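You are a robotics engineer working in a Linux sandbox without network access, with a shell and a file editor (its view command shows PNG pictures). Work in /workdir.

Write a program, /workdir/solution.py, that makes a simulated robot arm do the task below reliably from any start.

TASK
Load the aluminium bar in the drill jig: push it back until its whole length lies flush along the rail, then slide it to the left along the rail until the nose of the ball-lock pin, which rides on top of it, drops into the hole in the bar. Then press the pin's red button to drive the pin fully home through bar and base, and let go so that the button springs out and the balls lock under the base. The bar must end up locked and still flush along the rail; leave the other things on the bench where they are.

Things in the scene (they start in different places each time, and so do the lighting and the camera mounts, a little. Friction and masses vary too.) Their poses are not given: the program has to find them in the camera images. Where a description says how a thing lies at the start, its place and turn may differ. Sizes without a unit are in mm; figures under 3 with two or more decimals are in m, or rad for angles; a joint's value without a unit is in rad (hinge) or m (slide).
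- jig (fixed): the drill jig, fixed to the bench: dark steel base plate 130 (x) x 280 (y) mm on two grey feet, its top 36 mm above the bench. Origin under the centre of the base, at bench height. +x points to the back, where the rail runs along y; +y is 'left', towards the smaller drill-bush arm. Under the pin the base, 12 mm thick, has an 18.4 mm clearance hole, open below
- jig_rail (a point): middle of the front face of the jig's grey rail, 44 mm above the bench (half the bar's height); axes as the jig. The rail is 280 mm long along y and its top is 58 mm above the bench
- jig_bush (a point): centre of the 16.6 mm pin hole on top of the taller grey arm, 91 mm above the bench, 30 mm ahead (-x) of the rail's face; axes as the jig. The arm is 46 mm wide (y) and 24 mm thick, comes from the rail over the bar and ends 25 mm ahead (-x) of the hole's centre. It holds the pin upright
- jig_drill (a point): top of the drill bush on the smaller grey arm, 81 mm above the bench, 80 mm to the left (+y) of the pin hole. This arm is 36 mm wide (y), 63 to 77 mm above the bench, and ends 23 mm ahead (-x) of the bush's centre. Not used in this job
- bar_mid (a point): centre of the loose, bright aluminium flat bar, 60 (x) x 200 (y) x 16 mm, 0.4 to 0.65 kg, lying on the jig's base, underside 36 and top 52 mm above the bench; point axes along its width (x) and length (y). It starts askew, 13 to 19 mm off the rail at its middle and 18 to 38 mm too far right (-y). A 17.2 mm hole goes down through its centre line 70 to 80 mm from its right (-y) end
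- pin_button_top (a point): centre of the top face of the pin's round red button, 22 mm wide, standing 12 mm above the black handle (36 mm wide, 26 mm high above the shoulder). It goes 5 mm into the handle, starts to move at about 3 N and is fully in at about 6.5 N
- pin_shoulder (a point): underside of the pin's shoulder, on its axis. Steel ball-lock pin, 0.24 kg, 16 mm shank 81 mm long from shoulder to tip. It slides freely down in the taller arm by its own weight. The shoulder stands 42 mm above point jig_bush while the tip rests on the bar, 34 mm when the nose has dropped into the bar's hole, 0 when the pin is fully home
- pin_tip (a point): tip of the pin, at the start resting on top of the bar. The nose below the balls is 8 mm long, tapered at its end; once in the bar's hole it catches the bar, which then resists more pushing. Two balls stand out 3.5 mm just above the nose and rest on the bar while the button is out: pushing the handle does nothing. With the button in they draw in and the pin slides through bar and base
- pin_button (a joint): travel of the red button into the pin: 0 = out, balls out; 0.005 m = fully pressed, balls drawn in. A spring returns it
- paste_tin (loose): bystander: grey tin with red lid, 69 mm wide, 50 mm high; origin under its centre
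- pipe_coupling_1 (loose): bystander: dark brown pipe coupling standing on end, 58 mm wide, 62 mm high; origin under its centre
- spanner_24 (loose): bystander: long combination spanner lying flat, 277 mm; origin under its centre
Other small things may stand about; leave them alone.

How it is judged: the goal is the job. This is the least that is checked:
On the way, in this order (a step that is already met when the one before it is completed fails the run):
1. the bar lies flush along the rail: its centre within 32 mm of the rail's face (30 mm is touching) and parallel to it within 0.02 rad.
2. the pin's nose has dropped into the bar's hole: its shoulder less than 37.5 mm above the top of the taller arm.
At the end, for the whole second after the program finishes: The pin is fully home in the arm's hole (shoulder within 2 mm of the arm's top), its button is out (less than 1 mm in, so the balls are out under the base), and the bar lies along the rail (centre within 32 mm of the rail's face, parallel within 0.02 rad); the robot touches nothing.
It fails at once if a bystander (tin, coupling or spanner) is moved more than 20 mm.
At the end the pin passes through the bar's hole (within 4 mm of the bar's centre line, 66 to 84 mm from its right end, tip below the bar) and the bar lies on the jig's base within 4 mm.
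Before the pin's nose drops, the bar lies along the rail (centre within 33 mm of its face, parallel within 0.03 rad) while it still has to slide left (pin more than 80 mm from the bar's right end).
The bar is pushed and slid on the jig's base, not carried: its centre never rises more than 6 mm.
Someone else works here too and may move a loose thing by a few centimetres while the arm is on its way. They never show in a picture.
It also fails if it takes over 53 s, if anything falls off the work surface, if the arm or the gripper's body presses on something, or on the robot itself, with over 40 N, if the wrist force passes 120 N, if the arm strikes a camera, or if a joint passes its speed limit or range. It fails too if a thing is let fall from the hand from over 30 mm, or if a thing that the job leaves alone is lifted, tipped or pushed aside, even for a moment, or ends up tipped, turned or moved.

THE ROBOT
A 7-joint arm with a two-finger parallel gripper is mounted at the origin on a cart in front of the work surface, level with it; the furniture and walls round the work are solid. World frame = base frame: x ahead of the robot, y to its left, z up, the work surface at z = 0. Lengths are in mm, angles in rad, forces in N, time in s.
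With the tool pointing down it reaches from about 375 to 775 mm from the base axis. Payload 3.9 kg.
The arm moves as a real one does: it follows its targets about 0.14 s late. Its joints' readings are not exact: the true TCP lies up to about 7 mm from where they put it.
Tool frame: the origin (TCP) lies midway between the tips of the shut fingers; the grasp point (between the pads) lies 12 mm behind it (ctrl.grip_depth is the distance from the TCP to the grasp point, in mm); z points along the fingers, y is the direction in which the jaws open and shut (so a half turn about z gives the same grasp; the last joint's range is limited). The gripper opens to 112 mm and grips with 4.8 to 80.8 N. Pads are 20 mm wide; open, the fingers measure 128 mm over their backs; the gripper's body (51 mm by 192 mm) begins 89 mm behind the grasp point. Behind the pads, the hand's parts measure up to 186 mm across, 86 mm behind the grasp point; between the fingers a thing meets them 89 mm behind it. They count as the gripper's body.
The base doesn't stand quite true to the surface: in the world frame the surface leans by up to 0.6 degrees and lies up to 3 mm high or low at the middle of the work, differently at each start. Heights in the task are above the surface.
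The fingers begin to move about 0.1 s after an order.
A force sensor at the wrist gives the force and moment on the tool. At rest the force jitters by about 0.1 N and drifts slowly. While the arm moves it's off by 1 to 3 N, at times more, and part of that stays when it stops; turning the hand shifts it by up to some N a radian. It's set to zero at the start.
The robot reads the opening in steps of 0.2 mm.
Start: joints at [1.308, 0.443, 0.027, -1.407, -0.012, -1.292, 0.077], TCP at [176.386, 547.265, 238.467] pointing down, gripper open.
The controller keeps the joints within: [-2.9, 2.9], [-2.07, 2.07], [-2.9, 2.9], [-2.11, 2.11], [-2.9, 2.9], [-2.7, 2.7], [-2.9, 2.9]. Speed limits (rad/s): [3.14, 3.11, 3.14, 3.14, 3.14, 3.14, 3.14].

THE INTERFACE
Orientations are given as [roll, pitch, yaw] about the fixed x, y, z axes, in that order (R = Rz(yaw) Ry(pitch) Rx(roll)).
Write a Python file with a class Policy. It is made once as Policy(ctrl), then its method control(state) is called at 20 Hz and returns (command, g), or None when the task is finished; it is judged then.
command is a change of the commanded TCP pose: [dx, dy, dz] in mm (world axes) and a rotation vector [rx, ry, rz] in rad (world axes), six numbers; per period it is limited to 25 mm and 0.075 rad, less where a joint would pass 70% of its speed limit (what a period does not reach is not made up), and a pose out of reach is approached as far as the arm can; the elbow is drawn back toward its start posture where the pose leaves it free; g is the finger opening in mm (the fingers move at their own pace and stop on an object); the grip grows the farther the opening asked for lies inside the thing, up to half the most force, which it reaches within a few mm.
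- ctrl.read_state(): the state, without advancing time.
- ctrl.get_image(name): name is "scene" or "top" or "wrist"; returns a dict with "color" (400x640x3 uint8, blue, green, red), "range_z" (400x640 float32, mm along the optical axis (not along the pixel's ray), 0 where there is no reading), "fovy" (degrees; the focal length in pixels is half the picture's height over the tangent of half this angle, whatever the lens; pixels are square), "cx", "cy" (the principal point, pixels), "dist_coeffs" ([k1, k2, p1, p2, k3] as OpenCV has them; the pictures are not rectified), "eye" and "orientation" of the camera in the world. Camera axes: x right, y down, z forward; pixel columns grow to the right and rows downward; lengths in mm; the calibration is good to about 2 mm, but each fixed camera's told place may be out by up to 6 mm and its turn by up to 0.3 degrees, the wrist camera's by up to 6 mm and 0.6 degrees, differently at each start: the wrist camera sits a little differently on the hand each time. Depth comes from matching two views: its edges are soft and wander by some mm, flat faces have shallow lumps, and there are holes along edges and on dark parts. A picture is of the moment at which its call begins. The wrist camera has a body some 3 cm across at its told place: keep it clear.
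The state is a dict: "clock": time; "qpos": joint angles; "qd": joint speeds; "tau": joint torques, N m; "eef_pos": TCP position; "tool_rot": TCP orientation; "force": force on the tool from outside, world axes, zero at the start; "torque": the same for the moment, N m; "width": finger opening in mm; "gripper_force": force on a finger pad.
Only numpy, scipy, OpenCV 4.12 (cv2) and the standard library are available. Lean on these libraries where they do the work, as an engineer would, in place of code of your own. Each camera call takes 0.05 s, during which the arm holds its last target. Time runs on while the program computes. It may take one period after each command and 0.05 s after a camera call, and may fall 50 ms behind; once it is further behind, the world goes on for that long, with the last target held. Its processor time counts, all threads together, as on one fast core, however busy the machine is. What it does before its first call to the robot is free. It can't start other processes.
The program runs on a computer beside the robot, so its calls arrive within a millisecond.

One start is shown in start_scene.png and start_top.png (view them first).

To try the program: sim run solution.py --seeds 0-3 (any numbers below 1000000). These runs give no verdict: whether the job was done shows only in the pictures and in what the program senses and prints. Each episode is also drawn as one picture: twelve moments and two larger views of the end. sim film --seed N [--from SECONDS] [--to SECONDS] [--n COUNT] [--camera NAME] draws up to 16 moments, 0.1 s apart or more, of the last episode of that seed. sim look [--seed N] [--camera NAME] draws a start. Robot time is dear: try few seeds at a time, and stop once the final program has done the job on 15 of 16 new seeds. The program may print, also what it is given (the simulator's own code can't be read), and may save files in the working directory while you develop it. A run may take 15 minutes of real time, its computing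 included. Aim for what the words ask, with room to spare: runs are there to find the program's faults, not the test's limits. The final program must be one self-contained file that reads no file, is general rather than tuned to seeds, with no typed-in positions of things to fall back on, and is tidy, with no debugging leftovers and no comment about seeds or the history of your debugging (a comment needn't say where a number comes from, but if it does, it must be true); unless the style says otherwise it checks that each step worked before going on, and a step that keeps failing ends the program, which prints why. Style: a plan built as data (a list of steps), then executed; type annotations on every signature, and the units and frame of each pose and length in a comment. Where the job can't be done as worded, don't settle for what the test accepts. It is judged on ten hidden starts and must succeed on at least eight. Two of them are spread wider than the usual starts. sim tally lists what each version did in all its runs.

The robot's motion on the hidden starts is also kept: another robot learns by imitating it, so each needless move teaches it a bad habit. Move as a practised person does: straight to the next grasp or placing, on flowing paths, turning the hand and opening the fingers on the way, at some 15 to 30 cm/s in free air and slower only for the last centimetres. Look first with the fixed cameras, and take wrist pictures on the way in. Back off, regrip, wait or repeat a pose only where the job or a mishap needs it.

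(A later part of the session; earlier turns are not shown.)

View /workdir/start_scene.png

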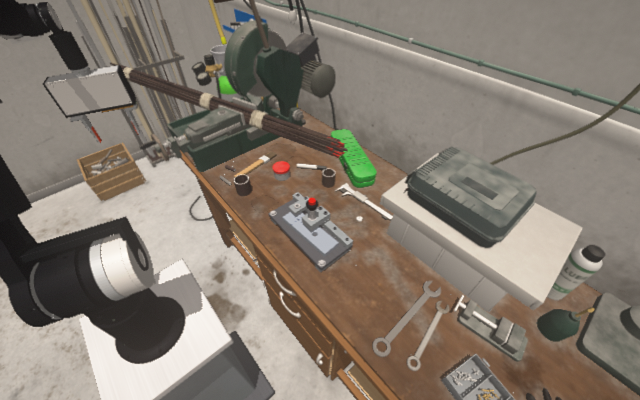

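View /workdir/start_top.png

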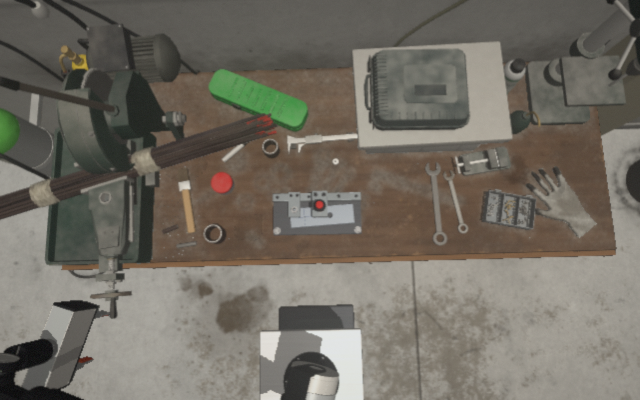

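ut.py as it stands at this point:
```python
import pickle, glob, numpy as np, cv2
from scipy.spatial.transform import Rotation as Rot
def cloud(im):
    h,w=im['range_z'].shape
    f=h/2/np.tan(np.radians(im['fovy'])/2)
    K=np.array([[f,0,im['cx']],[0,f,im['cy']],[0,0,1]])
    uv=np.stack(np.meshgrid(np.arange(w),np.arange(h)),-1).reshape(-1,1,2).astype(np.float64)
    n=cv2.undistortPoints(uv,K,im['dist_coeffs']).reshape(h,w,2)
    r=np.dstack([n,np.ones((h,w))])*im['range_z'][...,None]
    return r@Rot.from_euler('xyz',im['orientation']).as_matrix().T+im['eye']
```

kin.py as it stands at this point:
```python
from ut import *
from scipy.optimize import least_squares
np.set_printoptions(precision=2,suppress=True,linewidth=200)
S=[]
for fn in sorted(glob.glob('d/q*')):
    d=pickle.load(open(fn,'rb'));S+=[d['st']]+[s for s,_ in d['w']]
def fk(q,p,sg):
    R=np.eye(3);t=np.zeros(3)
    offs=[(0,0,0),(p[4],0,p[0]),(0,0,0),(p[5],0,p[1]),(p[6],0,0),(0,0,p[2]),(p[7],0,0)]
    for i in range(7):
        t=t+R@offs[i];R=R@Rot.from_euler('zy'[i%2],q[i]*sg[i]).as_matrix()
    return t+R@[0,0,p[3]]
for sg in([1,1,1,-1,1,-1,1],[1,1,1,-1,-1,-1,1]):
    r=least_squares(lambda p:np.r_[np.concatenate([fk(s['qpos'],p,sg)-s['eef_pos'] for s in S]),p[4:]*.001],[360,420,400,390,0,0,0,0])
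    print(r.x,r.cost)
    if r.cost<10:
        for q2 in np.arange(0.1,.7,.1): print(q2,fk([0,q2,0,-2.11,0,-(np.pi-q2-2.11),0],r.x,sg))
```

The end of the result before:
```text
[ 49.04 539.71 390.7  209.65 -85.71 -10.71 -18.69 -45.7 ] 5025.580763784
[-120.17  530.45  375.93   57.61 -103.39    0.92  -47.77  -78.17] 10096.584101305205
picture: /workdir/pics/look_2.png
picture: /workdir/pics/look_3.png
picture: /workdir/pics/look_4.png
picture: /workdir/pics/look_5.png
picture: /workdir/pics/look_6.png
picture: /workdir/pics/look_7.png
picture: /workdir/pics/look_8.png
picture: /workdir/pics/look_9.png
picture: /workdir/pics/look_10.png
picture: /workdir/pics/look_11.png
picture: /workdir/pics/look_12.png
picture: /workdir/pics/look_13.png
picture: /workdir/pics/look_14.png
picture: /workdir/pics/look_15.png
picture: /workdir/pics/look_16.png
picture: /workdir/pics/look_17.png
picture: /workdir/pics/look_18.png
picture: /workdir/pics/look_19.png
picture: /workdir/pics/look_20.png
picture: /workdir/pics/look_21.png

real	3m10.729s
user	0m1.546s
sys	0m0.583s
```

```bash
cd /workdir; cat > kin.py <<'E'
from ut import *
import itertools
np.set_printoptions(precision=2,suppress=True,linewidth=200)
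S=[]
for fn in sorted(glob.glob('d/q*')):
    d=pickle.load(open(fn,'rb'));S+=[d['st']]+[s for s,_ in d['w']]
def frames(q,sg):
    R=np.eye(3);o=[]
    for i in range(7):
        R=R@Rot.from_euler('zy'[i%2],q[i]*sg[i]).as_matrix();o.append(R)
    return o
res=[]
for a in itertools.product((1,-1),repeat=3):
    sg=[1,1,a[0],-1,a[1],-1,a[2]]
    A=np.vstack([np.hstack(frames(s['qpos'],sg)[:6]) for s in S]);b=np.concatenate([s['eef_pos'] for s in S])
    x=np.linalg.lstsq(A,b,rcond=1e-6)[0];res.append((np.std(A@x-b),sg,x));print(res[-1][:2])
e,sg,x=min(res,key=lambda r:r[0]);print(x.reshape(-1,3))
for q2 in np.arange(0.1,.7,.1): print(q2,np.hstack(frames([0,q2,0,-2.11,0,-(np.pi-q2-2.11),0],sg)[:6])@x)
I=[cv2.imread('pics/look_%d.png'%i) for i in range(2,22)];print(I[0].shape)
I=[cv2.resize(i[120:280,190:450],None,fx=1.5,fy=1.5) for i in I]
cv2.imwrite('a.png',np.vstack([np.hstack(I[k*4:k*4+4]) for k in range(5)]))
E
python3 kin.py
```

View /workdir/a.png

```text
(np.float64(1.5532072472495954e-12), [1, 1, 1, -1, 1, -1, 1])
(np.float64(1.5532072472495954e-12), [1, 1, 1, -1, 1, -1, -1])
(np.float64(10.528127526134627), [1, 1, 1, -1, -1, -1, 1])
(np.float64(10.528127526134627), [1, 1, 1, -1, -1, -1, -1])
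(np.float64(13.972252918629914), [1, 1, -1, -1, 1, -1, 1])
(np.float64(13.972252918629914), [1, 1, -1, -1, 1, -1, -1])
(np.float64(17.608130333158513), [1, 1, -1, -1, -1, -1, 1])
(np.float64(17.608130333158513), [1, 1, -1, -1, -1, -1, -1])
[[  0.    38.2  276.63]
 [  0.    38.2  232.81]
 [ -0.   -34.36 232.81]
 [  0.   -34.36 193.45]
 [ -0.   -23.15 193.45]
 [  0.   -23.15 351.41]]
0.1 [357.   -38.61 157.71]
0.2 [378.43 -38.61 120.9 ]
0.30000000000000004 [396.07 -38.61  82.15]
0.4 [409.76 -38.61  41.82]
0.5 [419.35 -38.61   0.33]
0.6 [424.76 -38.61 -41.91]
(400, 640, 3)
```

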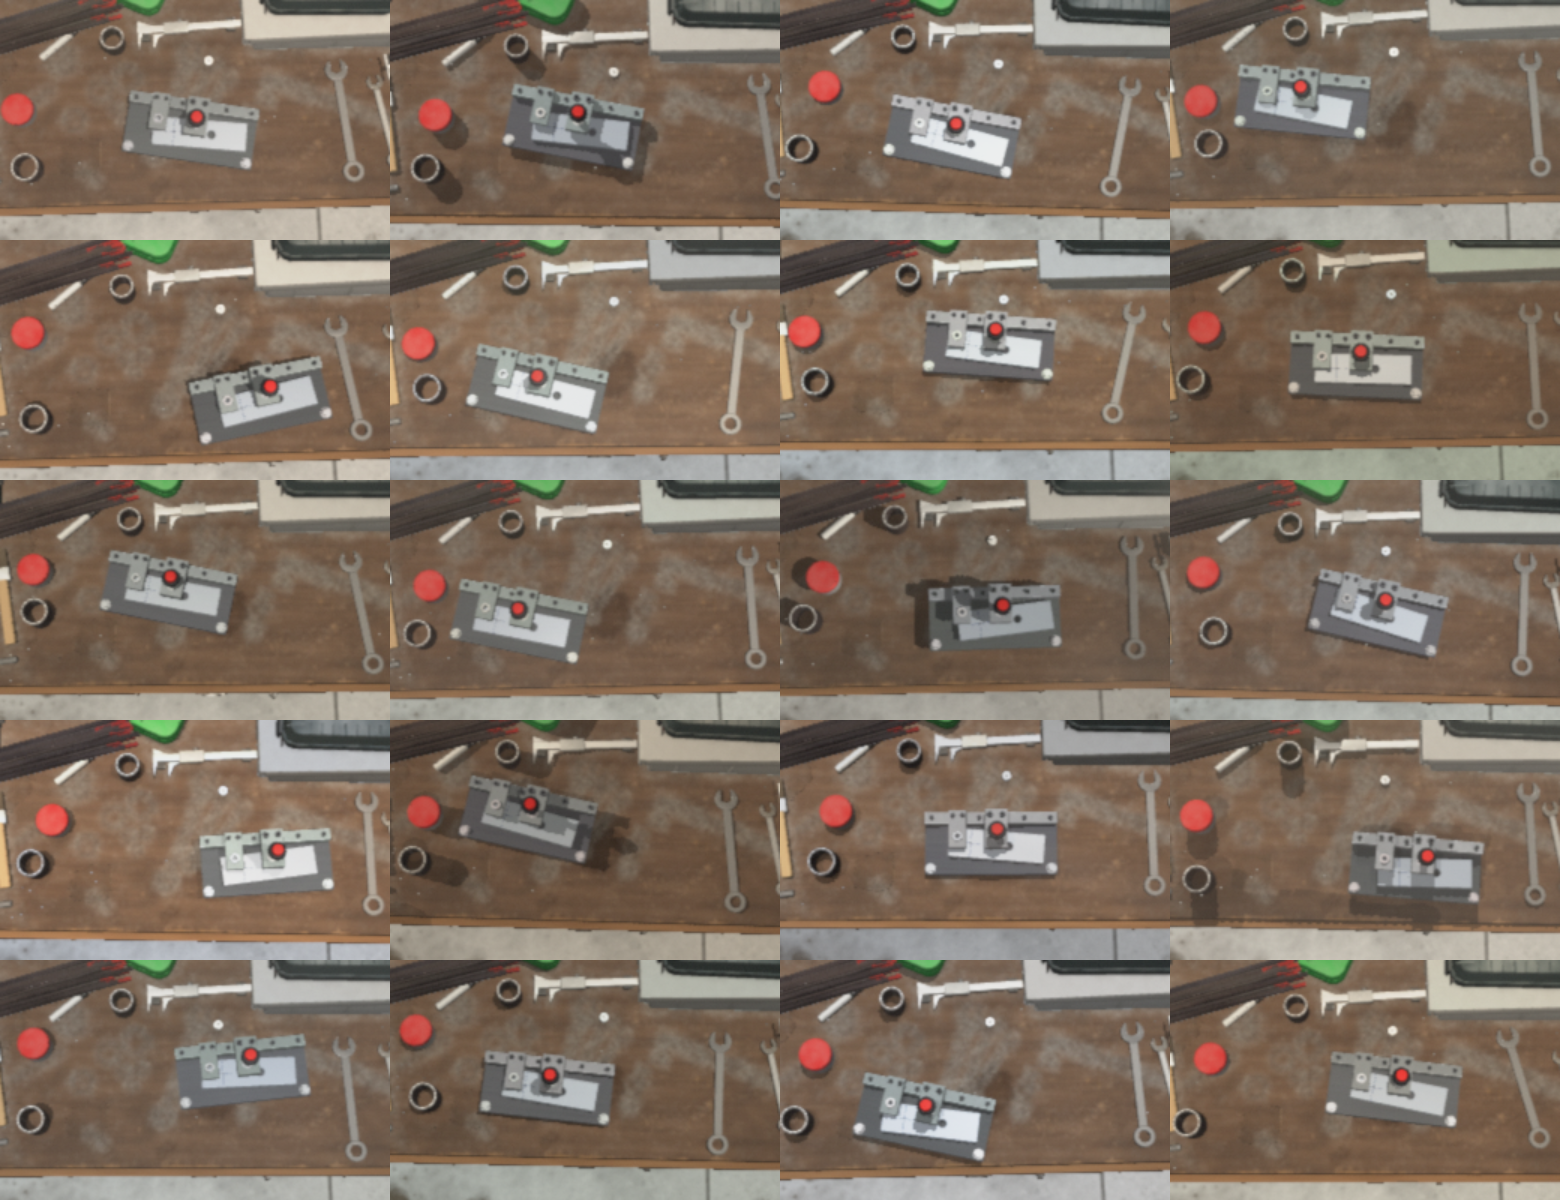

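```bash
cd /workdir; cat > kin.py <<'E'
from ut import *
np.set_printoptions(precision=2,suppress=True,linewidth=200)
X=np.array([[0,38.2,276.63],[0,38.2,232.81],[0,-34.36,232.81],[0,-34.36,193.45],[0,-23.15,193.45],[0,-23.15,351.41]]);sg=[1,1,1,-1,1,-1,1]
def fk(q):
    R=np.eye(3);t=np.zeros(3);ax=[];o=[]
    L=[(0,0,276.63),(0,76.4-68.72,232.81),(0,0,232.81),(0,0,193.45),(0,0,193.45),(0,-46.3,351.41),(0,0,0)]
    for i in range(7):
        R=R@Rot.from_euler('zy'[i%2],q[i]*sg[i]).as_matrix();ax.append(R[:,2-i%2]*sg[i]);o.append(t);t=t+R@L[i]
    return t,R,np.array([np.r_[np.cross(a,t-p)/1000,a] for a,p in zip(ax,o)]).T
q0=np.array([1.308,0.443,0.027,-1.407,-0.012,-1.292,0.077]);p0,R0,_=fk(q0)
T0=Rot.from_euler('xyz',[np.pi,0,1.259])
def go(p,R):
    q=q0.copy();rv=(R*T0.inv()).as_rotvec()
    for s in np.r_[np.linspace(0,1,60),np.ones(10)]:
        t,Rr,J=fk(q);e=np.r_[(p0+(p-p0)*s-t)/1000,(Rot.from_rotvec(rv*s)*Rot.from_matrix(R0@Rr.T)).as_rotvec()]
        Ji=np.linalg.pinv(J);q=q+Ji@e+(np.eye(7)-Ji@J)@(q0-q)*.03
    return q
print(go(np.array([452,-105,180]),Rot.from_euler('xyz',[np.pi,-.26,-.04])))
for y in(-150,-30,80):
  for lean in((0,0),(0,-.21),(.1,-.33),(.1,-.21),(.17,-.3)):
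    up=np.array([*lean,1]);up=up/np.linalg.norm(up)
    R=Rot.align_vectors([up],[[0,0,1]])[0]*Rot.from_euler('xyz',[np.pi,0,.56]);p=np.array([400,y,43])
    print(y,lean,go(p,R),np.linalg.norm(p+351*up-[0,0,277]))
for fn in sorted(glob.glob('d/[pq]*')):
    d=pickle.load(open(fn,'rb'));im=d['wrist'];st=d['st']
    R=Rot.from_euler('xyz',st['tool_rot']).as_matrix();P=(cloud(im)-st['eef_pos'])@R;e=(im['eye']-st['eef_pos'])@R
    hsv=cv2.cvtColor(im['color'],cv2.COLOR_BGR2HSV);red=(hsv[...,1]>140)&((hsv[...,0]<11)|(hsv[...,0]>170))
    m=red&(im['range_z']>0)&(im['range_z']<230);Q=P[m]
    ys=[np.median(Q[Q[:,1]*s>0,1]) for s in(-1,1)]
    ray=(cloud({**im,'range_z':np.ones((400,640))})-im['eye'])@R
    k,lab=cv2.connectedComponents(red.astype(np.uint8));i=np.bincount(lab[m&(P[...,1]>0)]).argmax()
    r=ray[lab==i];F=e+r*((ys[1]-e[1])/r[:,1])[:,None]
    lo=Q[(Q[:,2]>-22)&(Q[:,2]<-8)]
    print(np.array(ys),'x',np.percentile(lo[:,0],[3,97]),np.percentile(Q[:,0],97).round(2),'top',np.array([np.percentile(Q[Q[:,1]*s>0,2],5) for s in(-1,1)]),'plane z',np.percentile(F[:,2],[.5,99.7]),'x',np.percentile(F[F[:,2]>-20,0],[1,99]))
E
python3 kin.py
```

```text
[ 0.44  0.18 -0.69 -2.02  0.24 -0.74 -0.34]
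-150 (0, 0) [ 0.02  0.46 -0.37 -2.03  0.26 -0.69 -1.07] 442.93227473283093
-150 (0, -0.21) [-0.16  0.52 -0.36 -1.93  0.48 -0.88 -1.38] 470.4641454888426
-150 (0.1, -0.33) [-0.23  0.61 -0.34 -1.8   0.48 -1.07 -1.39] 514.3530404733958
-150 (0.1, -0.21) [-0.14  0.57 -0.35 -1.85  0.4  -0.97 -1.28] 499.3474893193317
-150 (0.17, -0.3) [-0.2   0.63 -0.33 -1.76  0.41 -1.1  -1.31] 529.2966187168884
-30 (0, 0) [ 0.29  0.42 -0.34 -2.1   0.22 -0.65 -0.76] 417.8384855419615
-30 (0, -0.21) [ 0.08  0.45 -0.31 -2.05  0.49 -0.77 -1.14] 427.11092279905387
-30 (0.1, -0.33) [-0.01  0.53 -0.3  -1.94  0.53 -0.96 -1.21] 465.4872355239446
-30 (0.1, -0.21) [ 0.09  0.5  -0.31 -1.97  0.43 -0.88 -1.06] 458.8218173492955
-30 (0.17, -0.3) [ 0.02  0.56 -0.3  -1.89  0.47 -1.01 -1.13] 484.4206641444281
80 (0, 0) [ 0.53  0.42 -0.29 -2.09  0.2  -0.65 -0.46] 424.3689432557477
80 (0, -0.21) [ 0.3   0.42 -0.24 -2.08  0.48 -0.69 -0.86] 414.7935625617429
80 (0.1, -0.33) [ 0.19  0.49 -0.23 -1.99  0.57 -0.87 -1.  ] 445.07048836253296
80 (0.1, -0.21) [ 0.29  0.47 -0.24 -2.    0.45 -0.82 -0.82] 447.46270941057344
80 (0.17, -0.3) [ 0.21  0.52 -0.23 -1.94  0.51 -0.93 -0.92] 467.18605502487975
[-61.17  51.66] x [-14.18   6.51] 6.86 top [-56.11 -55.23] plane z [-59.99  -2.35] x [-12.42   8.26]
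[-55.31  57.49] x [-14.8    5.68] 5.97 top [-56.85 -55.46] plane z [-59.99  -1.77] x [-13.27   7.24]
[-56.91  55.8 ] x [-10.52   9.27] 9.46 top [-57.84 -57.05] plane z [-61.32  -3.42] x [-10.08  10.57]
[-56.37  56.7 ] x [-14.34   4.6 ] 4.61 top [-54.08 -54.17] plane z [-58.54  -1.04] x [-15.22   6.17]
[-57.03  55.6 ] x [-7.39 10.65] 10.89 top [-50.63 -50.55] plane z [-54.97   2.52] x [-8.57 12.27]
```

```bash
cd /workdir; cat > solution.py <<'E'
"""Load the bar in the drill jig and lock it with the ball-lock pin.

The shut fingers serve as one pusher: they push the bar back to the rail, hop to its right end,
slide it left until the pin catches it, then press the pin home by its button. A fixed camera finds
the jig, wrist pictures taken on the move refine it and check the work, and every push ends by feel.

Units: mm, rad, s and N throughout. Frames:
  world  the robot's base frame.
  jig    origin on the pin's axis at bench height; x towards the rail, y left along it, z up.
  tool   origin at the TCP; z along the fingers, y across the jaws.
"""
from dataclasses import dataclass, field
from typing import Any, Callable, Generator, Optional, Sequence, Union

import cv2
import numpy as np
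from scipy.interpolate import BSpline
from scipy.spatial.transform import Rotation
from scipy.stats import siegelslopes

Array = np.ndarray
Record = dict[str, Any]  # a robot state or a camera picture
Command = tuple[Array, float]  # change of TCP pose (mm and rad, world), finger opening (mm)
Motion = Generator[Command, None, None]
Route = list[Sequence[float]]  # spline control points for the TCP, mm, jig frame

# The jig, bar and pin: mm, jig frame.
BASE_TOP = 36.0
BAR_TOP = 52.0
BAR_WIDTH = 60.0
RAIL_TOP = 58.0
RAIL_X = 30.0
FLUSH_X = RAIL_X - BAR_WIDTH  # the bar's front face when it lies along the rail
CATCH_Y = (-80.0, -70.0)  # range of the bar's right end when its hole is under the pin
BUTTON_RADIUS = 11.0
BUTTON_TRAVEL = 5.0
BUTTON_RIDING = 171.0  # top of the free button: pin resting on the bar,
BUTTON_DROPPED = 163.0  # nose in the bar's hole,
BUTTON_HOME = 129.0  # pin fully home
JIG_BLOCKS = (  # x from, x to, y from, y to, top; lowest first
    (-75, 55, -128, 152, BASE_TOP),
    (-46, 14, -103, 97, BAR_TOP),  # the bar, roughly as it starts
    (RAIL_X, 55, -128, 152, RAIL_TOP),
    (-23, 55, 62, 98, 77),  # drill arm
    (-25, 55, -23, 23, 91),  # pin arm
)

# The robot.
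PERIOD = 0.05  # s
MAX_SHIFT = 24.0  # mm per command
MAX_TURN = 0.07  # rad per command
PAD_EDGE_X = 9.7  # mm, tool frame: the edge of the red pads that faces the wrist camera
PAD_ROOT_Z = -52.5  # mm, tool frame: the upper end of the red pads
WRIST_TO_TCP = 351.0  # mm
MIN_WRIST_RADIUS = 428.0  # mm from the base axis; nearer in, the elbow comes to its limit

# The pushing posture. Turned and leaning to the right, the hand's body clears the pin's handle.
HAND_YAW = 0.56  # rad, jig frame
HAND_LEAN = 0.21  # mm towards jig -y per mm of height
TIP_REACH = 12.3  # mm from the TCP to the fingertip corner that meets the bar
PUSH_Z = 43.0  # mm, jig frame: TCP height while it pushes the bar
PUSH_Y = -28.0  # mm, jig frame: TCP while it pushes back, just right of the pin arm
SLIDE_X = -20.0  # mm, jig frame: pushing ahead of its centre line turns the bar into the rail
SLIDE_INWARD = 0.05  # mm towards the rail per mm slid, which keeps the right end against it
STANDOFF = 7.0  # mm between fingertip and work where a glide hands over to a stroke

CRUISE_SPEED = 280.0  # mm/s in free air
WORK_SPEED = 40.0  # mm/s while pushing
SEAT_SPEED = 14.0  # mm/s where a hard stop is expected
ACCELERATION = 650.0  # mm/s^2
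MAX_FAILURES = 3  # of any one step


class StepFailed(Exception):
    """A step did not do its part of the job; the message says why."""


@dataclass
class Work:
    """What is known of the jig, the bar and the pin; None stands for not seen."""

    origin: Array  # of the jig frame, mm, world
    yaw: float  # of the jig frame, rad, world
    button: Array = field(default_factory=lambda: np.array([0, 0, BUTTON_RIDING]))  # top, mm, jig
    button_seen: bool = False
    bar_front: Optional[np.poly1d] = None  # x of the bar's front face against y, mm, jig frame
    bar_end: Optional[float] = None  # y of the bar's right end, mm, jig frame

    @property
    def axes(self) -> Array:
        """The rotation matrix that takes jig directions to world directions."""
        return Rotation.from_euler("z", self.yaw).as_matrix()

    def to_world(self, points: Union[Array, Sequence]) -> Array:
        """Points in mm, from the jig frame to the world frame."""
        return np.asarray(points) @ self.axes.T + self.origin

    def to_jig(self, points: Array) -> Array:
        """Points in mm, from the world frame to the jig frame."""
        return (points - self.origin) @ self.axes


# ---------------------------------------------------------------------------------- perception

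def point_cloud(picture: Record, stride: int = 1) -> tuple[Array, Array]:
    """The picture's points (mm, world), and which of them are red."""
    depth = picture["range_z"][::stride, ::stride]
    rows, cols = np.nonzero(depth)
    focal = picture["range_z"].shape[0] / 2 / np.tan(np.radians(picture["fovy"]) / 2)
    matrix = np.array([[focal, 0, picture["cx"]], [0, focal, picture["cy"]], [0, 0, 1]])
    pixels = np.column_stack([cols, rows]) * float(stride)
    rays = cv2.undistortPoints(pixels[:, None], matrix, picture["dist_coeffs"])[:, 0]
    local = np.column_stack([rays, np.ones(len(rays))]) * depth[rows, cols, None]
    points = local @ Rotation.from_euler("xyz", picture["orientation"]).as_matrix().T
    hsv = cv2.cvtColor(picture["color"], cv2.COLOR_BGR2HSV)[::stride, ::stride]
    hue, saturation, value = hsv[rows, cols].T
    red = ((hue < 11) | (hue > 170)) & (saturation > 130) & (value > 45)
    return points + picture["eye"], red


def jig_match(points: Array) -> float:
    """The mean share, over the jig's blocks, of points (mm, jig frame) at the block's height."""
    x, y, z = points.T
    expected = np.zeros(len(points))
    for x0, x1, y0, y1, top in JIG_BLOCKS:
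        expected[(x > x0) & (x < x1) & (y > y0) & (y < y1)] = top
    agree = np.abs(z - expected) < 12
    return float(np.mean([agree[expected == top].sum() / max(1, np.sum(expected == top))
                          for *_, top in JIG_BLOCKS]))


def find_jig(picture: Record) -> Optional[Work]:
    """Search a fixed camera's picture for a red button with the shape of the jig beneath it."""
    points, red = point_cloud(picture)
    spots = points[red & (np.abs(points[:, 2] - BUTTON_RIDING) < 28)]
    yaws = np.arange(-1.2, 1.2, 0.03)  # rad, world
    best_score, best = 0.6, None
    while len(spots):
        together = np.linalg.norm(spots - spots[0], axis=1) < 4 * BUTTON_RADIUS
        centre, spots = np.median(spots[together, :2], axis=0), spots[~together]
        if together.sum() < 10:
            continue
        near = points[np.hypot(*(points[:, :2] - centre).T) < 175][::3]
        bench = near[np.abs(near[:, 2]) < 18, 2]
        origin = np.append(centre, np.median(bench) if len(bench) else 0.0)
        scores = np.array([jig_match(Work(origin, yaw).to_jig(near)) for yaw in yaws])
        if scores.max() > best_score:
            best_score = scores.max()
            best = Work(origin, float(yaws[scores > best_score - 0.02].mean()))
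    return best


def wrist_camera_error(picture: Record, state: Record) -> Array:
    """How far the wrist camera sees the open fingers' pads from where they are (mm, tool frame)."""
    points, red = point_cloud(picture)
    pads = Rotation.from_euler("xyz", state["tool_rot"]).inv().apply(points[red] - state["eef_pos"])
    sides = [pads[np.all(np.abs(pads - (0, y, PAD_ROOT_Z / 2)) < (25, 14, 40), axis=1)]
             for y in (-state["width"] / 2, state["width"] / 2)]
    if min(map(len, sides)) < 100:
        raise StepFailed("the wrist camera does not show the finger pads")
    seen = [(np.percentile(pad[:, 0], 97), np.median(pad[:, 1]), np.percentile(pad[:, 2], 5))
            for pad in sides]
    return np.mean(seen, axis=0) - (PAD_EDGE_X, 0, PAD_ROOT_Z)


def within(points: Array, x: tuple[float, float], y: tuple[float, float],
           z: tuple[float, float]) -> Array:
    """The points inside a box (mm, both in the same frame)."""
    low, high = np.transpose([x, y, z])
    return points[np.all((points > low) & (points < high), axis=1)]


def fit_level(points: Array) -> Optional[Array]:
    """Height error a x + b y + c of points (mm, jig frame) on the base and bar, as (a, b, c)."""
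    flat = within(points, (-70, 20), (-120, 140), (BASE_TOP - 18, BAR_TOP + 18))
    if len(flat) < 500:
        return None
    errors = flat[:, 2:] - (BASE_TOP, BAR_TOP)
    design = np.column_stack([flat[:, :2], np.ones(len(flat))])
    offset = max(range(-15, 16), key=lambda c: np.prod(np.sum(np.abs(errors - c) < 2.5, axis=0)))
    plane = np.array([0.0, 0.0, offset])
    for band in (4.0, 2.0):
        rows, faces = np.nonzero(np.abs(errors - (design @ plane)[:, None]) < band)
        plane = np.linalg.lstsq(design[rows], errors[rows, faces], rcond=None)[0]
    return plane if len(rows) > len(flat) / 2 else None


def find_step(along: Array, across: Array, height: Array, top: float) -> Array:
    """Rows (along, across) on the straight edge where the base steps up to `top` as `across` grows.

    All in mm, jig frame.
    """
    strips = np.floor(along / 5)
    on_base, on_top = np.abs(height - BASE_TOP) < 3, np.abs(height - top) < 2.5
    edge = []
    for strip in np.unique(strips[on_top]):
        upper = np.sort(across[on_top & (strips == strip)])
        lower = across[on_base & (strips == strip)]
        if len(upper) >= 10 and np.sum((lower < upper[1]) & (lower > upper[1] - 16)) >= 2:
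            edge.append(((strip + 0.5) * 5, upper[1]))
    if len(edge) < 4:
        return np.empty((0, 2))
    edge = np.array(edge)
    line = siegelslopes(edge[:, 1], edge[:, 0])
    return edge[np.abs(np.polyval(tuple(line), edge[:, 0]) - edge[:, 1]) < 2]


def find_button(red_points: Array) -> Optional[Array]:
    """The centre of the button's top among red points (mm, jig frame), if most of it shows."""
    points = within(red_points, (-30, 30), (-30, 30), (BUTTON_HOME - 12, BUTTON_RIDING + 10))
    if len(points) < 40:
        return None
    levels = np.arange(BUTTON_HOME - 10, BUTTON_RIDING + 9)
    level = max(levels, key=lambda z: np.sum(np.abs(points[:, 2] - z) < 1))
    face = points[np.abs(points[:, 2] - level) < 2]
    centre, radius = cv2.minEnclosingCircle(face[:, :2].astype(np.float32))
    return np.append(centre, np.median(face[:, 2])) if abs(radius - BUTTON_RADIUS) < 2 else None


def survey(work: Work, points: Array, red: Array) -> None:
    """Update `work` with whatever the points of a wrist picture (mm, world) show."""
    local = work.to_jig(points)
    plane = fit_level(local)
    if plane is None:
        return
    heights = local[:, 2] - local[:, :2] @ plane[:2] - plane[2]
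    work.origin[2] += plane @ (FLUSH_X, PUSH_Y, 1)

    def levelled() -> Array:
        """The points in the jig frame as now known, mm."""
        return np.column_stack([work.to_jig(points)[:, :2], heights])

    x, y, z = within(levelled(), (5, 65), (-120, 145), (0, RAIL_TOP + 5)).T
    rail = find_step(y, x, z, RAIL_TOP)
    if len(rail) >= 10 and np.ptp(rail[:, 0]) > 180:
        slope, face = np.polyfit(*rail.T, 1)
        work.origin = work.to_world((face - RAIL_X, 0, 0))
        work.yaw -= np.arctan(slope)

    button = find_button(levelled()[red])
    if button is not None:
        work.origin = work.to_world((0, button[1], 0))
        work.button, work.button_seen = button * (1, 0, 1), True

    x, y, z = within(levelled(), (-78, -10), (-125, 125), (0, BAR_TOP + 5)).T
    front = find_step(y, x, z, BAR_TOP)
    if len(front) >= 12:
        work.bar_front = np.poly1d(np.polyfit(*front.T, 1))
        corner = work.bar_front(front[0, 0])
        x, y, z = within(levelled(), (corner + 2, corner + 45), (-150, -40), (0, BAR_TOP + 5)).T
        end = find_step(x, y, z, BAR_TOP)
        if len(end):
            work.bar_end = float(np.median(end[:, 1]))


# ------------------------------------------------------------------------------------ the plan

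def upright_hand(work: Work) -> Rotation:
    """The tool's orientation (world) for pressing the button."""
    return Rotation.from_euler("xyz", (np.pi, 0, work.yaw + HAND_YAW))


def leaning_hand(work: Work) -> Rotation:
    """The tool's orientation (world) for pushing the bar.

    If the jig is near the robot, the hand also leans in the plane of its jaws: that takes the
    wrist outwards and brings the hand's body no nearer to the pin.
    """
    nearest = work.to_world((-72, PUSH_Y, PUSH_Z))  # TCP in front of the bar, mm, world
    for extra in np.arange(0, 0.35, 0.02):
        up = work.axes @ (extra * np.sin(HAND_YAW), -HAND_LEAN - extra * np.cos(HAND_YAW), 1)
        up /= np.linalg.norm(up)
        if np.hypot(*(nearest + WRIST_TO_TCP * up)[:2]) > MIN_WRIST_RADIUS:
            break
    return Rotation.align_vectors([up], [(0, 0, 1)])[0] * upright_hand(work)


# Routes and checks take what is known of the work and the TCP's position (mm, jig frame).

def to_bar_front(work: Work, tcp: Array) -> Route:
    """Sweep in ahead of the pin and down to the bar's front face."""
    face = FLUSH_X - 25 if work.bar_front is None else work.bar_front(PUSH_Y)
    x = face - TIP_REACH - STANDOFF
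    return [(-85, PUSH_Y - 20, 200), (x - 5, PUSH_Y, PUSH_Z + 30), (x - 4, PUSH_Y, PUSH_Z),
            (x, PUSH_Y, PUSH_Z)]


def to_bar_end(work: Work, tcp: Array) -> Route:
    """Hop over the bar's front right corner and the bolt beside it."""
    y = work.bar_end - TIP_REACH - STANDOFF
    return [(tcp[0] - 8, tcp[1] - 2, PUSH_Z + 2), (tcp[0] - 8, tcp[1] - 25, BAR_TOP + 16),
            (SLIDE_X - 3, y - 5, BAR_TOP + 16), (SLIDE_X, y - 4, PUSH_Z), (SLIDE_X, y, PUSH_Z)]


def to_button(work: Work, tcp: Array) -> Route:
    """Leave the bar, rise beside the pin and arch over onto its button."""
    above = work.button + (0, 0, 24)
    x, y = 1.08 * tcp[:2]
    return [(x, y, tcp[2] + 2), (x, y, tcp[2] + 30), (0.7 * x, 0.7 * y, above[2]), above,
            work.button + (0, 0, STANDOFF)]


def lift_clear(work: Work, tcp: Array) -> Route:
    """Lift off, drawing away from the pin's axis."""
    x, y = 1.15 * tcp[:2]
    return [(x, y, tcp[2] + 8), (x, y, tcp[2] + 45)]


def check_work_seen(work: Work, tcp: Array) -> None:
    if not work.button_seen or work.bar_front is None or work.bar_end is None:
        raise StepFailed("the wrist camera did not show the pin and the bar")


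def check_flush(work: Work, tcp: Array) -> None:
    if work.bar_front is None:
        raise StepFailed("the wrist camera did not show the bar")
    gap, skew = FLUSH_X - work.bar_front(0), work.bar_front[1]  # mm, rad
    if gap > 2 or abs(skew) > 0.02:
        raise StepFailed(f"the bar is {gap:.1f} mm off the rail and {skew:.3f} rad askew")


def check_nose_dropped(work: Work, tcp: Array) -> None:
    if not work.button_seen:
        raise StepFailed("the wrist camera did not show the button")
    if work.button[2] > (BUTTON_RIDING + BUTTON_DROPPED) / 2:
        raise StepFailed("the pin's nose has not dropped into the bar's hole")


def check_locked(work: Work, tcp: Array) -> None:
    if not work.button_seen:
        raise StepFailed("the wrist camera did not show the button")
    error = work.button[2] - BUTTON_HOME  # mm
    if abs(error) > BUTTON_TRAVEL / 2:
        raise StepFailed(f"the button stands {error:+.1f} mm from its locked height")
    check_flush(work, tcp)


@dataclass(frozen=True)
class Glide:
    """A flowing move through free air, with wrist pictures on the way and a check at its end."""

    name: str
    route: Callable[[Work, Array], Route]
    hand: Optional[Callable[[Work], Rotation]] = None  # None keeps the orientation
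    looks: tuple[float, ...] = ()  # mm of path still to go at each wrist picture
    check: Optional[Callable[[Work, Array], None]] = None
    end_speed: float = WORK_SPEED  # mm/s
    retry_from: str = "reach the bar"


@dataclass(frozen=True)
class Stroke:
    """A straight push, which must meet a hard stop where one is expected."""

    name: str
    direction: tuple[float, float, float]  # jig frame; 1 or -1 along the stroke's own axis
    stop: tuple[float, float]  # earliest and latest TCP stop on that axis, mm, jig frame
    force: float  # N of resistance that mean a hard stop
    retry_from: str = "reach the bar"


RAIL_STOP = FLUSH_X - TIP_REACH  # TCP x with the bar at the rail, mm, jig frame
HOME_STOP = BUTTON_HOME - BUTTON_TRAVEL  # TCP z with the pin home, mm, jig frame

PLAN: list[Union[Glide, Stroke]] = [
    Glide("reach the bar", to_bar_front, leaning_hand, looks=(120, 50), check=check_work_seen),
    Stroke("push the bar to the rail", (1, 0, 0), (RAIL_STOP - 4, RAIL_STOP + 5), force=18),
    Glide("reach the bar's right end", to_bar_end, looks=(75,), check=check_flush),
    Stroke("slide the bar until the pin catches it", (SLIDE_INWARD, 1, 0),
           (CATCH_Y[0] - TIP_REACH - 4, CATCH_Y[1] - TIP_REACH + 6), force=16),
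    Glide("reach the button", to_button, upright_hand, looks=(100,), check=check_nose_dropped),
    Stroke("press the pin home", (0, 0, -1), (HOME_STOP + 4, HOME_STOP - 5), force=16,
           retry_from="reach the button"),
    Glide("let go of the button", lift_clear, looks=(0,), check=check_locked, end_speed=0,
          retry_from="reach the button"),
]
BACK_OFF = Glide("back off after a failed step", lift_clear, end_speed=0)


# ----------------------------------------------------------------------------------- execution

def spline(points: Array) -> BSpline:
    """A path over 0..1 from the first point to the last that rounds the corners at the others."""
    return BSpline(np.r_[0, 0, np.linspace(0, 1, len(points) - 1), 1, 1], points, 2)


def timetable(path: BSpline, end_speed: float) -> tuple[Array, Array, Array]:
    """Samples of a path (mm) run from rest to `end_speed` (mm/s): parameter, time (s), mm to go."""
    u = np.linspace(0, 1, 400)
    tangent = path(u, 1)
    pace = np.linalg.norm(tangent, axis=1) + 1e-6
    radius = pace ** 3 / (np.linalg.norm(np.cross(tangent, path(u, 2)), axis=1) + 1e-6)
    gone = np.r_[0, np.cumsum(np.linalg.norm(np.diff(path(u), axis=0), axis=1))]
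    limit = np.clip(ACCELERATION * radius, SEAT_SPEED ** 2, CRUISE_SPEED ** 2)  # speed squared
    limit[0], limit[-1] = 0, end_speed ** 2
    speed = np.sqrt(np.min(limit + 2 * ACCELERATION * np.abs(gone - gone[:, None]), axis=1))
    return u, np.r_[0, np.cumsum(2 * np.diff(gone) / (speed[1:] + speed[:-1]))], gone[-1] - gone


def limited(vector: Array, length: float) -> Array:
    """The vector, shortened to `length` (in its own unit) if it is longer."""
    return vector * length / max(length, np.linalg.norm(vector))


class Policy:
    """Carries out PLAN, one command per call of `control`."""

    def __init__(self, ctrl: Any) -> None:
        cv2.setNumThreads(1)
        self.ctrl = ctrl
        self.state: Record = ctrl.read_state()
        self.position = np.array(self.state["eef_pos"])  # commanded TCP, mm, world
        self.rotation = Rotation.from_euler("xyz", self.state["tool_rot"])  # commanded, world
        self.camera_error = np.zeros(3)  # of the wrist camera, mm, tool frame
        self.work: Optional[Work] = None
        self.commands = self.run_plan()

    def control(self, state: Record) -> Optional[Command]:
        self.state = state
        try:
            return next(self.commands, None)
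        except StepFailed as failure:
            print(f"Giving up: {failure}.")
            return None

    def run_plan(self) -> Motion:
        """Find the jig, then take the steps in turn, going back as far as a failed one asks."""
        self.work = find_jig(self.ctrl.get_image("top")) or find_jig(self.ctrl.get_image("scene"))
        if self.work is None:
            raise StepFailed("neither fixed camera shows the jig")
        self.camera_error = wrist_camera_error(self.ctrl.get_image("wrist"), self.state)
        names = [step.name for step in PLAN]
        failures = dict.fromkeys(names, 0)
        index = 0
        while index < len(PLAN):
            step = PLAN[index]
            try:
                yield from self.glide(step) if isinstance(step, Glide) else self.stroke(step)
                index += 1
            except StepFailed as failure:
                print(f"Step '{step.name}' failed: {failure}.")
                yield from self.glide(BACK_OFF)
                failures[step.name] += 1
                if failures[step.name] == MAX_FAILURES:
                    raise StepFailed(f"step '{step.name}' keeps failing: {failure}") from failure
                index = names.index(step.retry_from)
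        print("The bar is flush along the rail and locked.")

    def tcp(self) -> Array:
        """The measured TCP position, mm, jig frame."""
        return self.work.to_jig(self.state["eef_pos"])

    def command(self, position: Array, rotation: Rotation) -> Command:
        """The command that heads for a TCP pose (mm, world) with the fingers shut."""
        shift = limited(position - self.position, MAX_SHIFT)
        turn = limited((rotation * self.rotation.inv()).as_rotvec(), MAX_TURN)
        self.position = self.position + shift
        self.rotation = Rotation.from_rotvec(turn) * self.rotation
        return np.r_[shift, turn], 0.0

    def look(self) -> None:
        """Survey the work with the wrist camera."""
        points, red = point_cloud(self.ctrl.get_image("wrist"), stride=2)
        survey(self.work, points - self.rotation.apply(self.camera_error), red)

    def glide(self, step: Glide) -> Motion:
        """Follow the step's route, bending it smoothly as the wrist pictures come in."""
        start, start_rotation = self.position, self.rotation  # mm, world
        goal_rotation = step.hand(self.work) if step.hand else start_rotation
        turn = (goal_rotation * start_rotation.inv()).as_rotvec()

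        def control_points() -> Array:
            """The route as now known, mm, world."""
            route = step.route(self.work, self.work.to_jig(start))
            return np.vstack([start, self.work.to_world(route)])

        points = control_points()
        u, times, to_go = timetable(spline(points), step.end_speed)
        looks = list(step.looks)
        self.work.button_seen, self.work.bar_front = False, None
        began, elapsed = self.ctrl.read_state()["clock"], 0.0
        while elapsed < times[-1] or np.abs(control_points() - points)[-1].max() > 1 > len(looks) - (step.end_speed > 0) + 1:
            elapsed = self.ctrl.read_state()["clock"] - began + PERIOD
            points += 0.35 * (control_points() - points)
            share = (1 - np.cos(np.pi * min(1, elapsed / (0.75 * times[-1])))) / 2
            yield self.command(spline(points)(np.interp(elapsed, times, u)),
                               Rotation.from_rotvec(share * turn) * start_rotation)
            if looks and np.interp(elapsed, times, to_go) <= looks[0]:
                looks.pop(0)
                self.look()
        if step.check:
            step.check(self.work, self.tcp())

    def stroke(self, step: Stroke) -> Motion:
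        """Push along the step's direction, slowing near the expected stop, until it resists."""
        axis = int(np.argmax(np.abs(step.direction)))
        sign = step.direction[axis]
        heading = self.work.axes @ step.direction  # world
        idle = np.array(self.state["force"])  # N, world: the sensor's reading before contact
        earliest, latest = sign * np.array(step.stop)  # mm along the stroke
        held = 0
        while held < 2:
            resistance = (idle - self.state["force"]) @ heading
            commanded = sign * self.work.to_jig(self.position)[axis]
            if sign * self.tcp()[axis] > latest or commanded > latest + 15:
                raise StepFailed("nothing stopped the push")
            held = held + 1 if resistance > step.force else 0
            speed = np.interp(commanded, (earliest - 2, earliest + 3), (WORK_SPEED, SEAT_SPEED))
            speed *= 0 if held else np.interp(resistance / step.force, (0.5, 1), (1, 0.3))
            yield self.command(self.position + heading * speed * PERIOD, self.rotation)
        short = earliest - sign * self.tcp()[axis]
        if short > 0:
            raise StepFailed(f"the push was stopped {short:.1f} mm early")
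E
python3 - <<'E'
s=open('/workdir/solution.py').read()
s=s.replace("while elapsed < times[-1] or np.abs(control_points() - points)[-1].max() > 1 > len(looks) - (step.end_speed > 0) + 1:","while elapsed < times[-1]:")
open('/workdir/solution.py','w').write(s)
E
cat > devtail.py <<'E'

import pickle, time
np.set_printoptions(precision=2,suppress=True,linewidth=200)
_P=Policy
class _C:
    def __init__(s,c): s.c=c; s.ims=[]
    def read_state(s): return s.c.read_state()
    def get_image(s,n):
        st=s.c.read_state(); im=s.c.get_image(n); s.ims.append((n,st,im)); return im
class Policy(_P):
    def __init__(s,c):
        super().__init__(_C(c)); s.log=[]; s.cur=''; s.pri=[]
    def control(s,st):
        r=super().control(st)
        if s.work: s.log.append((s.cur,st,s.tcp(),s.work.to_jig(s.position),st['force']@s.work.axes))
        if r is None:
            fn='d/r%d.pkl'%(time.time()*1000); print(fn,'camerr',s.camera_error,'q4min %.3f'%min(l[1]['qpos'][3] for l in s.log))
            pickle.dump(dict(log=s.log,ims=s.ctrl.ims,pri=s.pri),open(fn,'wb'))
        return r
    def look(s):
        w=s.work; s.pri.append((w.origin.copy(),w.yaw,s.rotation.apply(s.camera_error))); t=s.ctrl.read_state()['clock']
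        super().look()
        print(' look t=%.2f dt=%.2f'%(t,s.ctrl.read_state()['clock']-t),'org',w.origin,'yaw %.4f'%w.yaw,'btn',w.button if w.button_seen else None,'front',None if w.bar_front is None else '%.2f %.4f'%(w.bar_front[0],w.bar_front[1]),'end',w.bar_end and round(w.bar_end,1))
    def glide(s,step):
        s.cur=step.name; yield from super().glide(step)
    def stroke(s,step):
        s.cur=step.name; f=s.state['force']; yield from super().stroke(step)
        print(' ',step.name[:12],'t=%.2f'%s.state['clock'],'tcp',s.tcp(),'F',(s.state['force']-f)@s.work.axes)
E
cat > dev.sh <<'E'
cat solution.py devtail.py > dev.py; sim run dev.py --seeds $1
E
cat > t.py <<'E'
from ut import *
import solution as S,time
np.set_printoptions(precision=3,suppress=True,linewidth=200)
for fn in sorted(glob.glob('d/[pq]*')):
    d=pickle.load(open(fn,'rb'))
    for n in('scene','top'):
        t=time.time();w=S.find_jig(d[n]);print(n,w and (w.origin,round(w.yaw,3)),round(time.time()-t,3))
    e=S.wrist_camera_error(d['wrist'],d['st']);print(e)
    for st,im in d.get('w',[]):
        t=time.time();p,r=S.point_cloud(im,2);S.survey(w,p-Rot.from_euler('xyz',st['tool_rot']).apply(e),r);print('  ',w,round(time.time()-t,3))
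E
python3 t.py
```

```text
scene (array([623.409,  84.29 ,   0.338]), 0.195) 0.345
top (array([614.957,  92.259,  -2.869]), 0.21) 0.252
[-2.957 -4.762 -3.121]
scene (array([ 529.683, -186.719,    4.923]), -0.225) 0.189
top (array([ 539.104, -180.778,    1.862]), -0.285) 0.255
[-3.808  1.085 -3.645]
scene (array([468.566, -71.017,  -3.223]), 0.06) 0.312
top (array([472.639, -71.44 ,  -5.186]), 0.015) 0.243
[-0.307 -0.553 -4.781]
   Work(origin=array([472.639, -71.44 ,  -5.186]), yaw=0.015000000000001124, button=array([  0.,   0., 171.]), button_seen=False, bar_front=None, bar_end=None) 0.025
   Work(origin=array([472.639, -71.44 ,  -5.186]), yaw=0.015000000000001124, button=array([  0.,   0., 171.]), button_seen=False, bar_front=None, bar_end=None) 0.024
   Work(origin=array([472.639, -71.44 ,  -5.186]), yaw=0.015000000000001124, button=array([  0.,   0., 171.]), button_seen=False, bar_front=None, bar_end=None) 0.022
   Work(origin=array([472.639, -71.44 ,  -5.186]), yaw=0.015000000000001124, button=array([  0.,   0., 171.]), button_seen=False, bar_front=None, bar_end=None) 0.023
scene (array([ 575.702, -108.948,   -3.216]), -0.18) 0.257
top (array([ 586.164, -108.281,    5.308]), -0.21) 0.237
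[-5.093  0.168 -1.506]
   Work(origin=array([ 582.899, -106.891,   -6.392]), yaw=np.float64(-0.20503066741973233), button=array([ -0.483,   0.   , 170.903]), button_seen=True, bar_front=poly1d([  0.093, -45.625]), bar_end=-96.04388815175376) 0.087
   Work(origin=array([ 582.639, -106.691,   -6.301]), yaw=np.float64(-0.20529004227206332), button=array([ -0.39 ,   0.   , 170.962]), button_seen=True, bar_front=poly1d([  0.097, -45.256]), bar_end=-95.43691690240925) 0.066
   Work(origin=array([ 582.393, -106.804,   -6.146]), yaw=np.float64(-0.20594665189697187), button=array([ -1.008,  -0.   , 170.915]), button_seen=True, bar_front=poly1d([  0.093, -45.295]), bar_end=-96.01441498516171) 0.071
   Work(origin=array([ 583.901, -106.535,   -6.26 ]), yaw=np.float64(-0.20676961327560633), button=array([ -1.837,   0.   , 170.831]), button_seen=True, bar_front=poly1d([  0.085, -46.855]), bar_end=-95.00360773017017) 0.057
scene (array([ 532.244, -108.685,    6.804]), -0.195) 0.198
top (array([ 535.481, -102.652,   -2.046]), -0.24) 0.204
[ 0.765 -0.718  2.178]
   Work(origin=array([ 539.178, -101.454,   -1.687]), yaw=np.float64(-0.19870057744423825), button=array([  0.973,   0.   , 171.02 ]), button_seen=True, bar_front=poly1d([  0.072, -45.136]), bar_end=-104.00459306985405) 0.074
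   Work(origin=array([ 538.742, -101.559,   -1.639]), yaw=np.float64(-0.19845685642681823), button=array([  1.064,  -0.   , 170.948]), button_seen=True, bar_front=poly1d([  0.072, -44.878]), bar_end=-103.94648075919683) 0.062
   Work(origin=array([ 538.627, -101.536,   -1.501]), yaw=np.float64(-0.20176983239387222), button=array([  1.064,  -0.   , 170.948]), button_seen=True, bar_front=poly1d([  0.068, -44.978]), bar_end=-104.26781203338234) 0.069
   Work(origin=array([ 540.391, -101.904,   -1.641]), yaw=np.float64(-0.1975042284030604), button=array([ -0.147,  -0.   , 171.043]), button_seen=True, bar_front=poly1d([  0.062, -46.251]), bar_end=-103.62984292423081) 0.066
```

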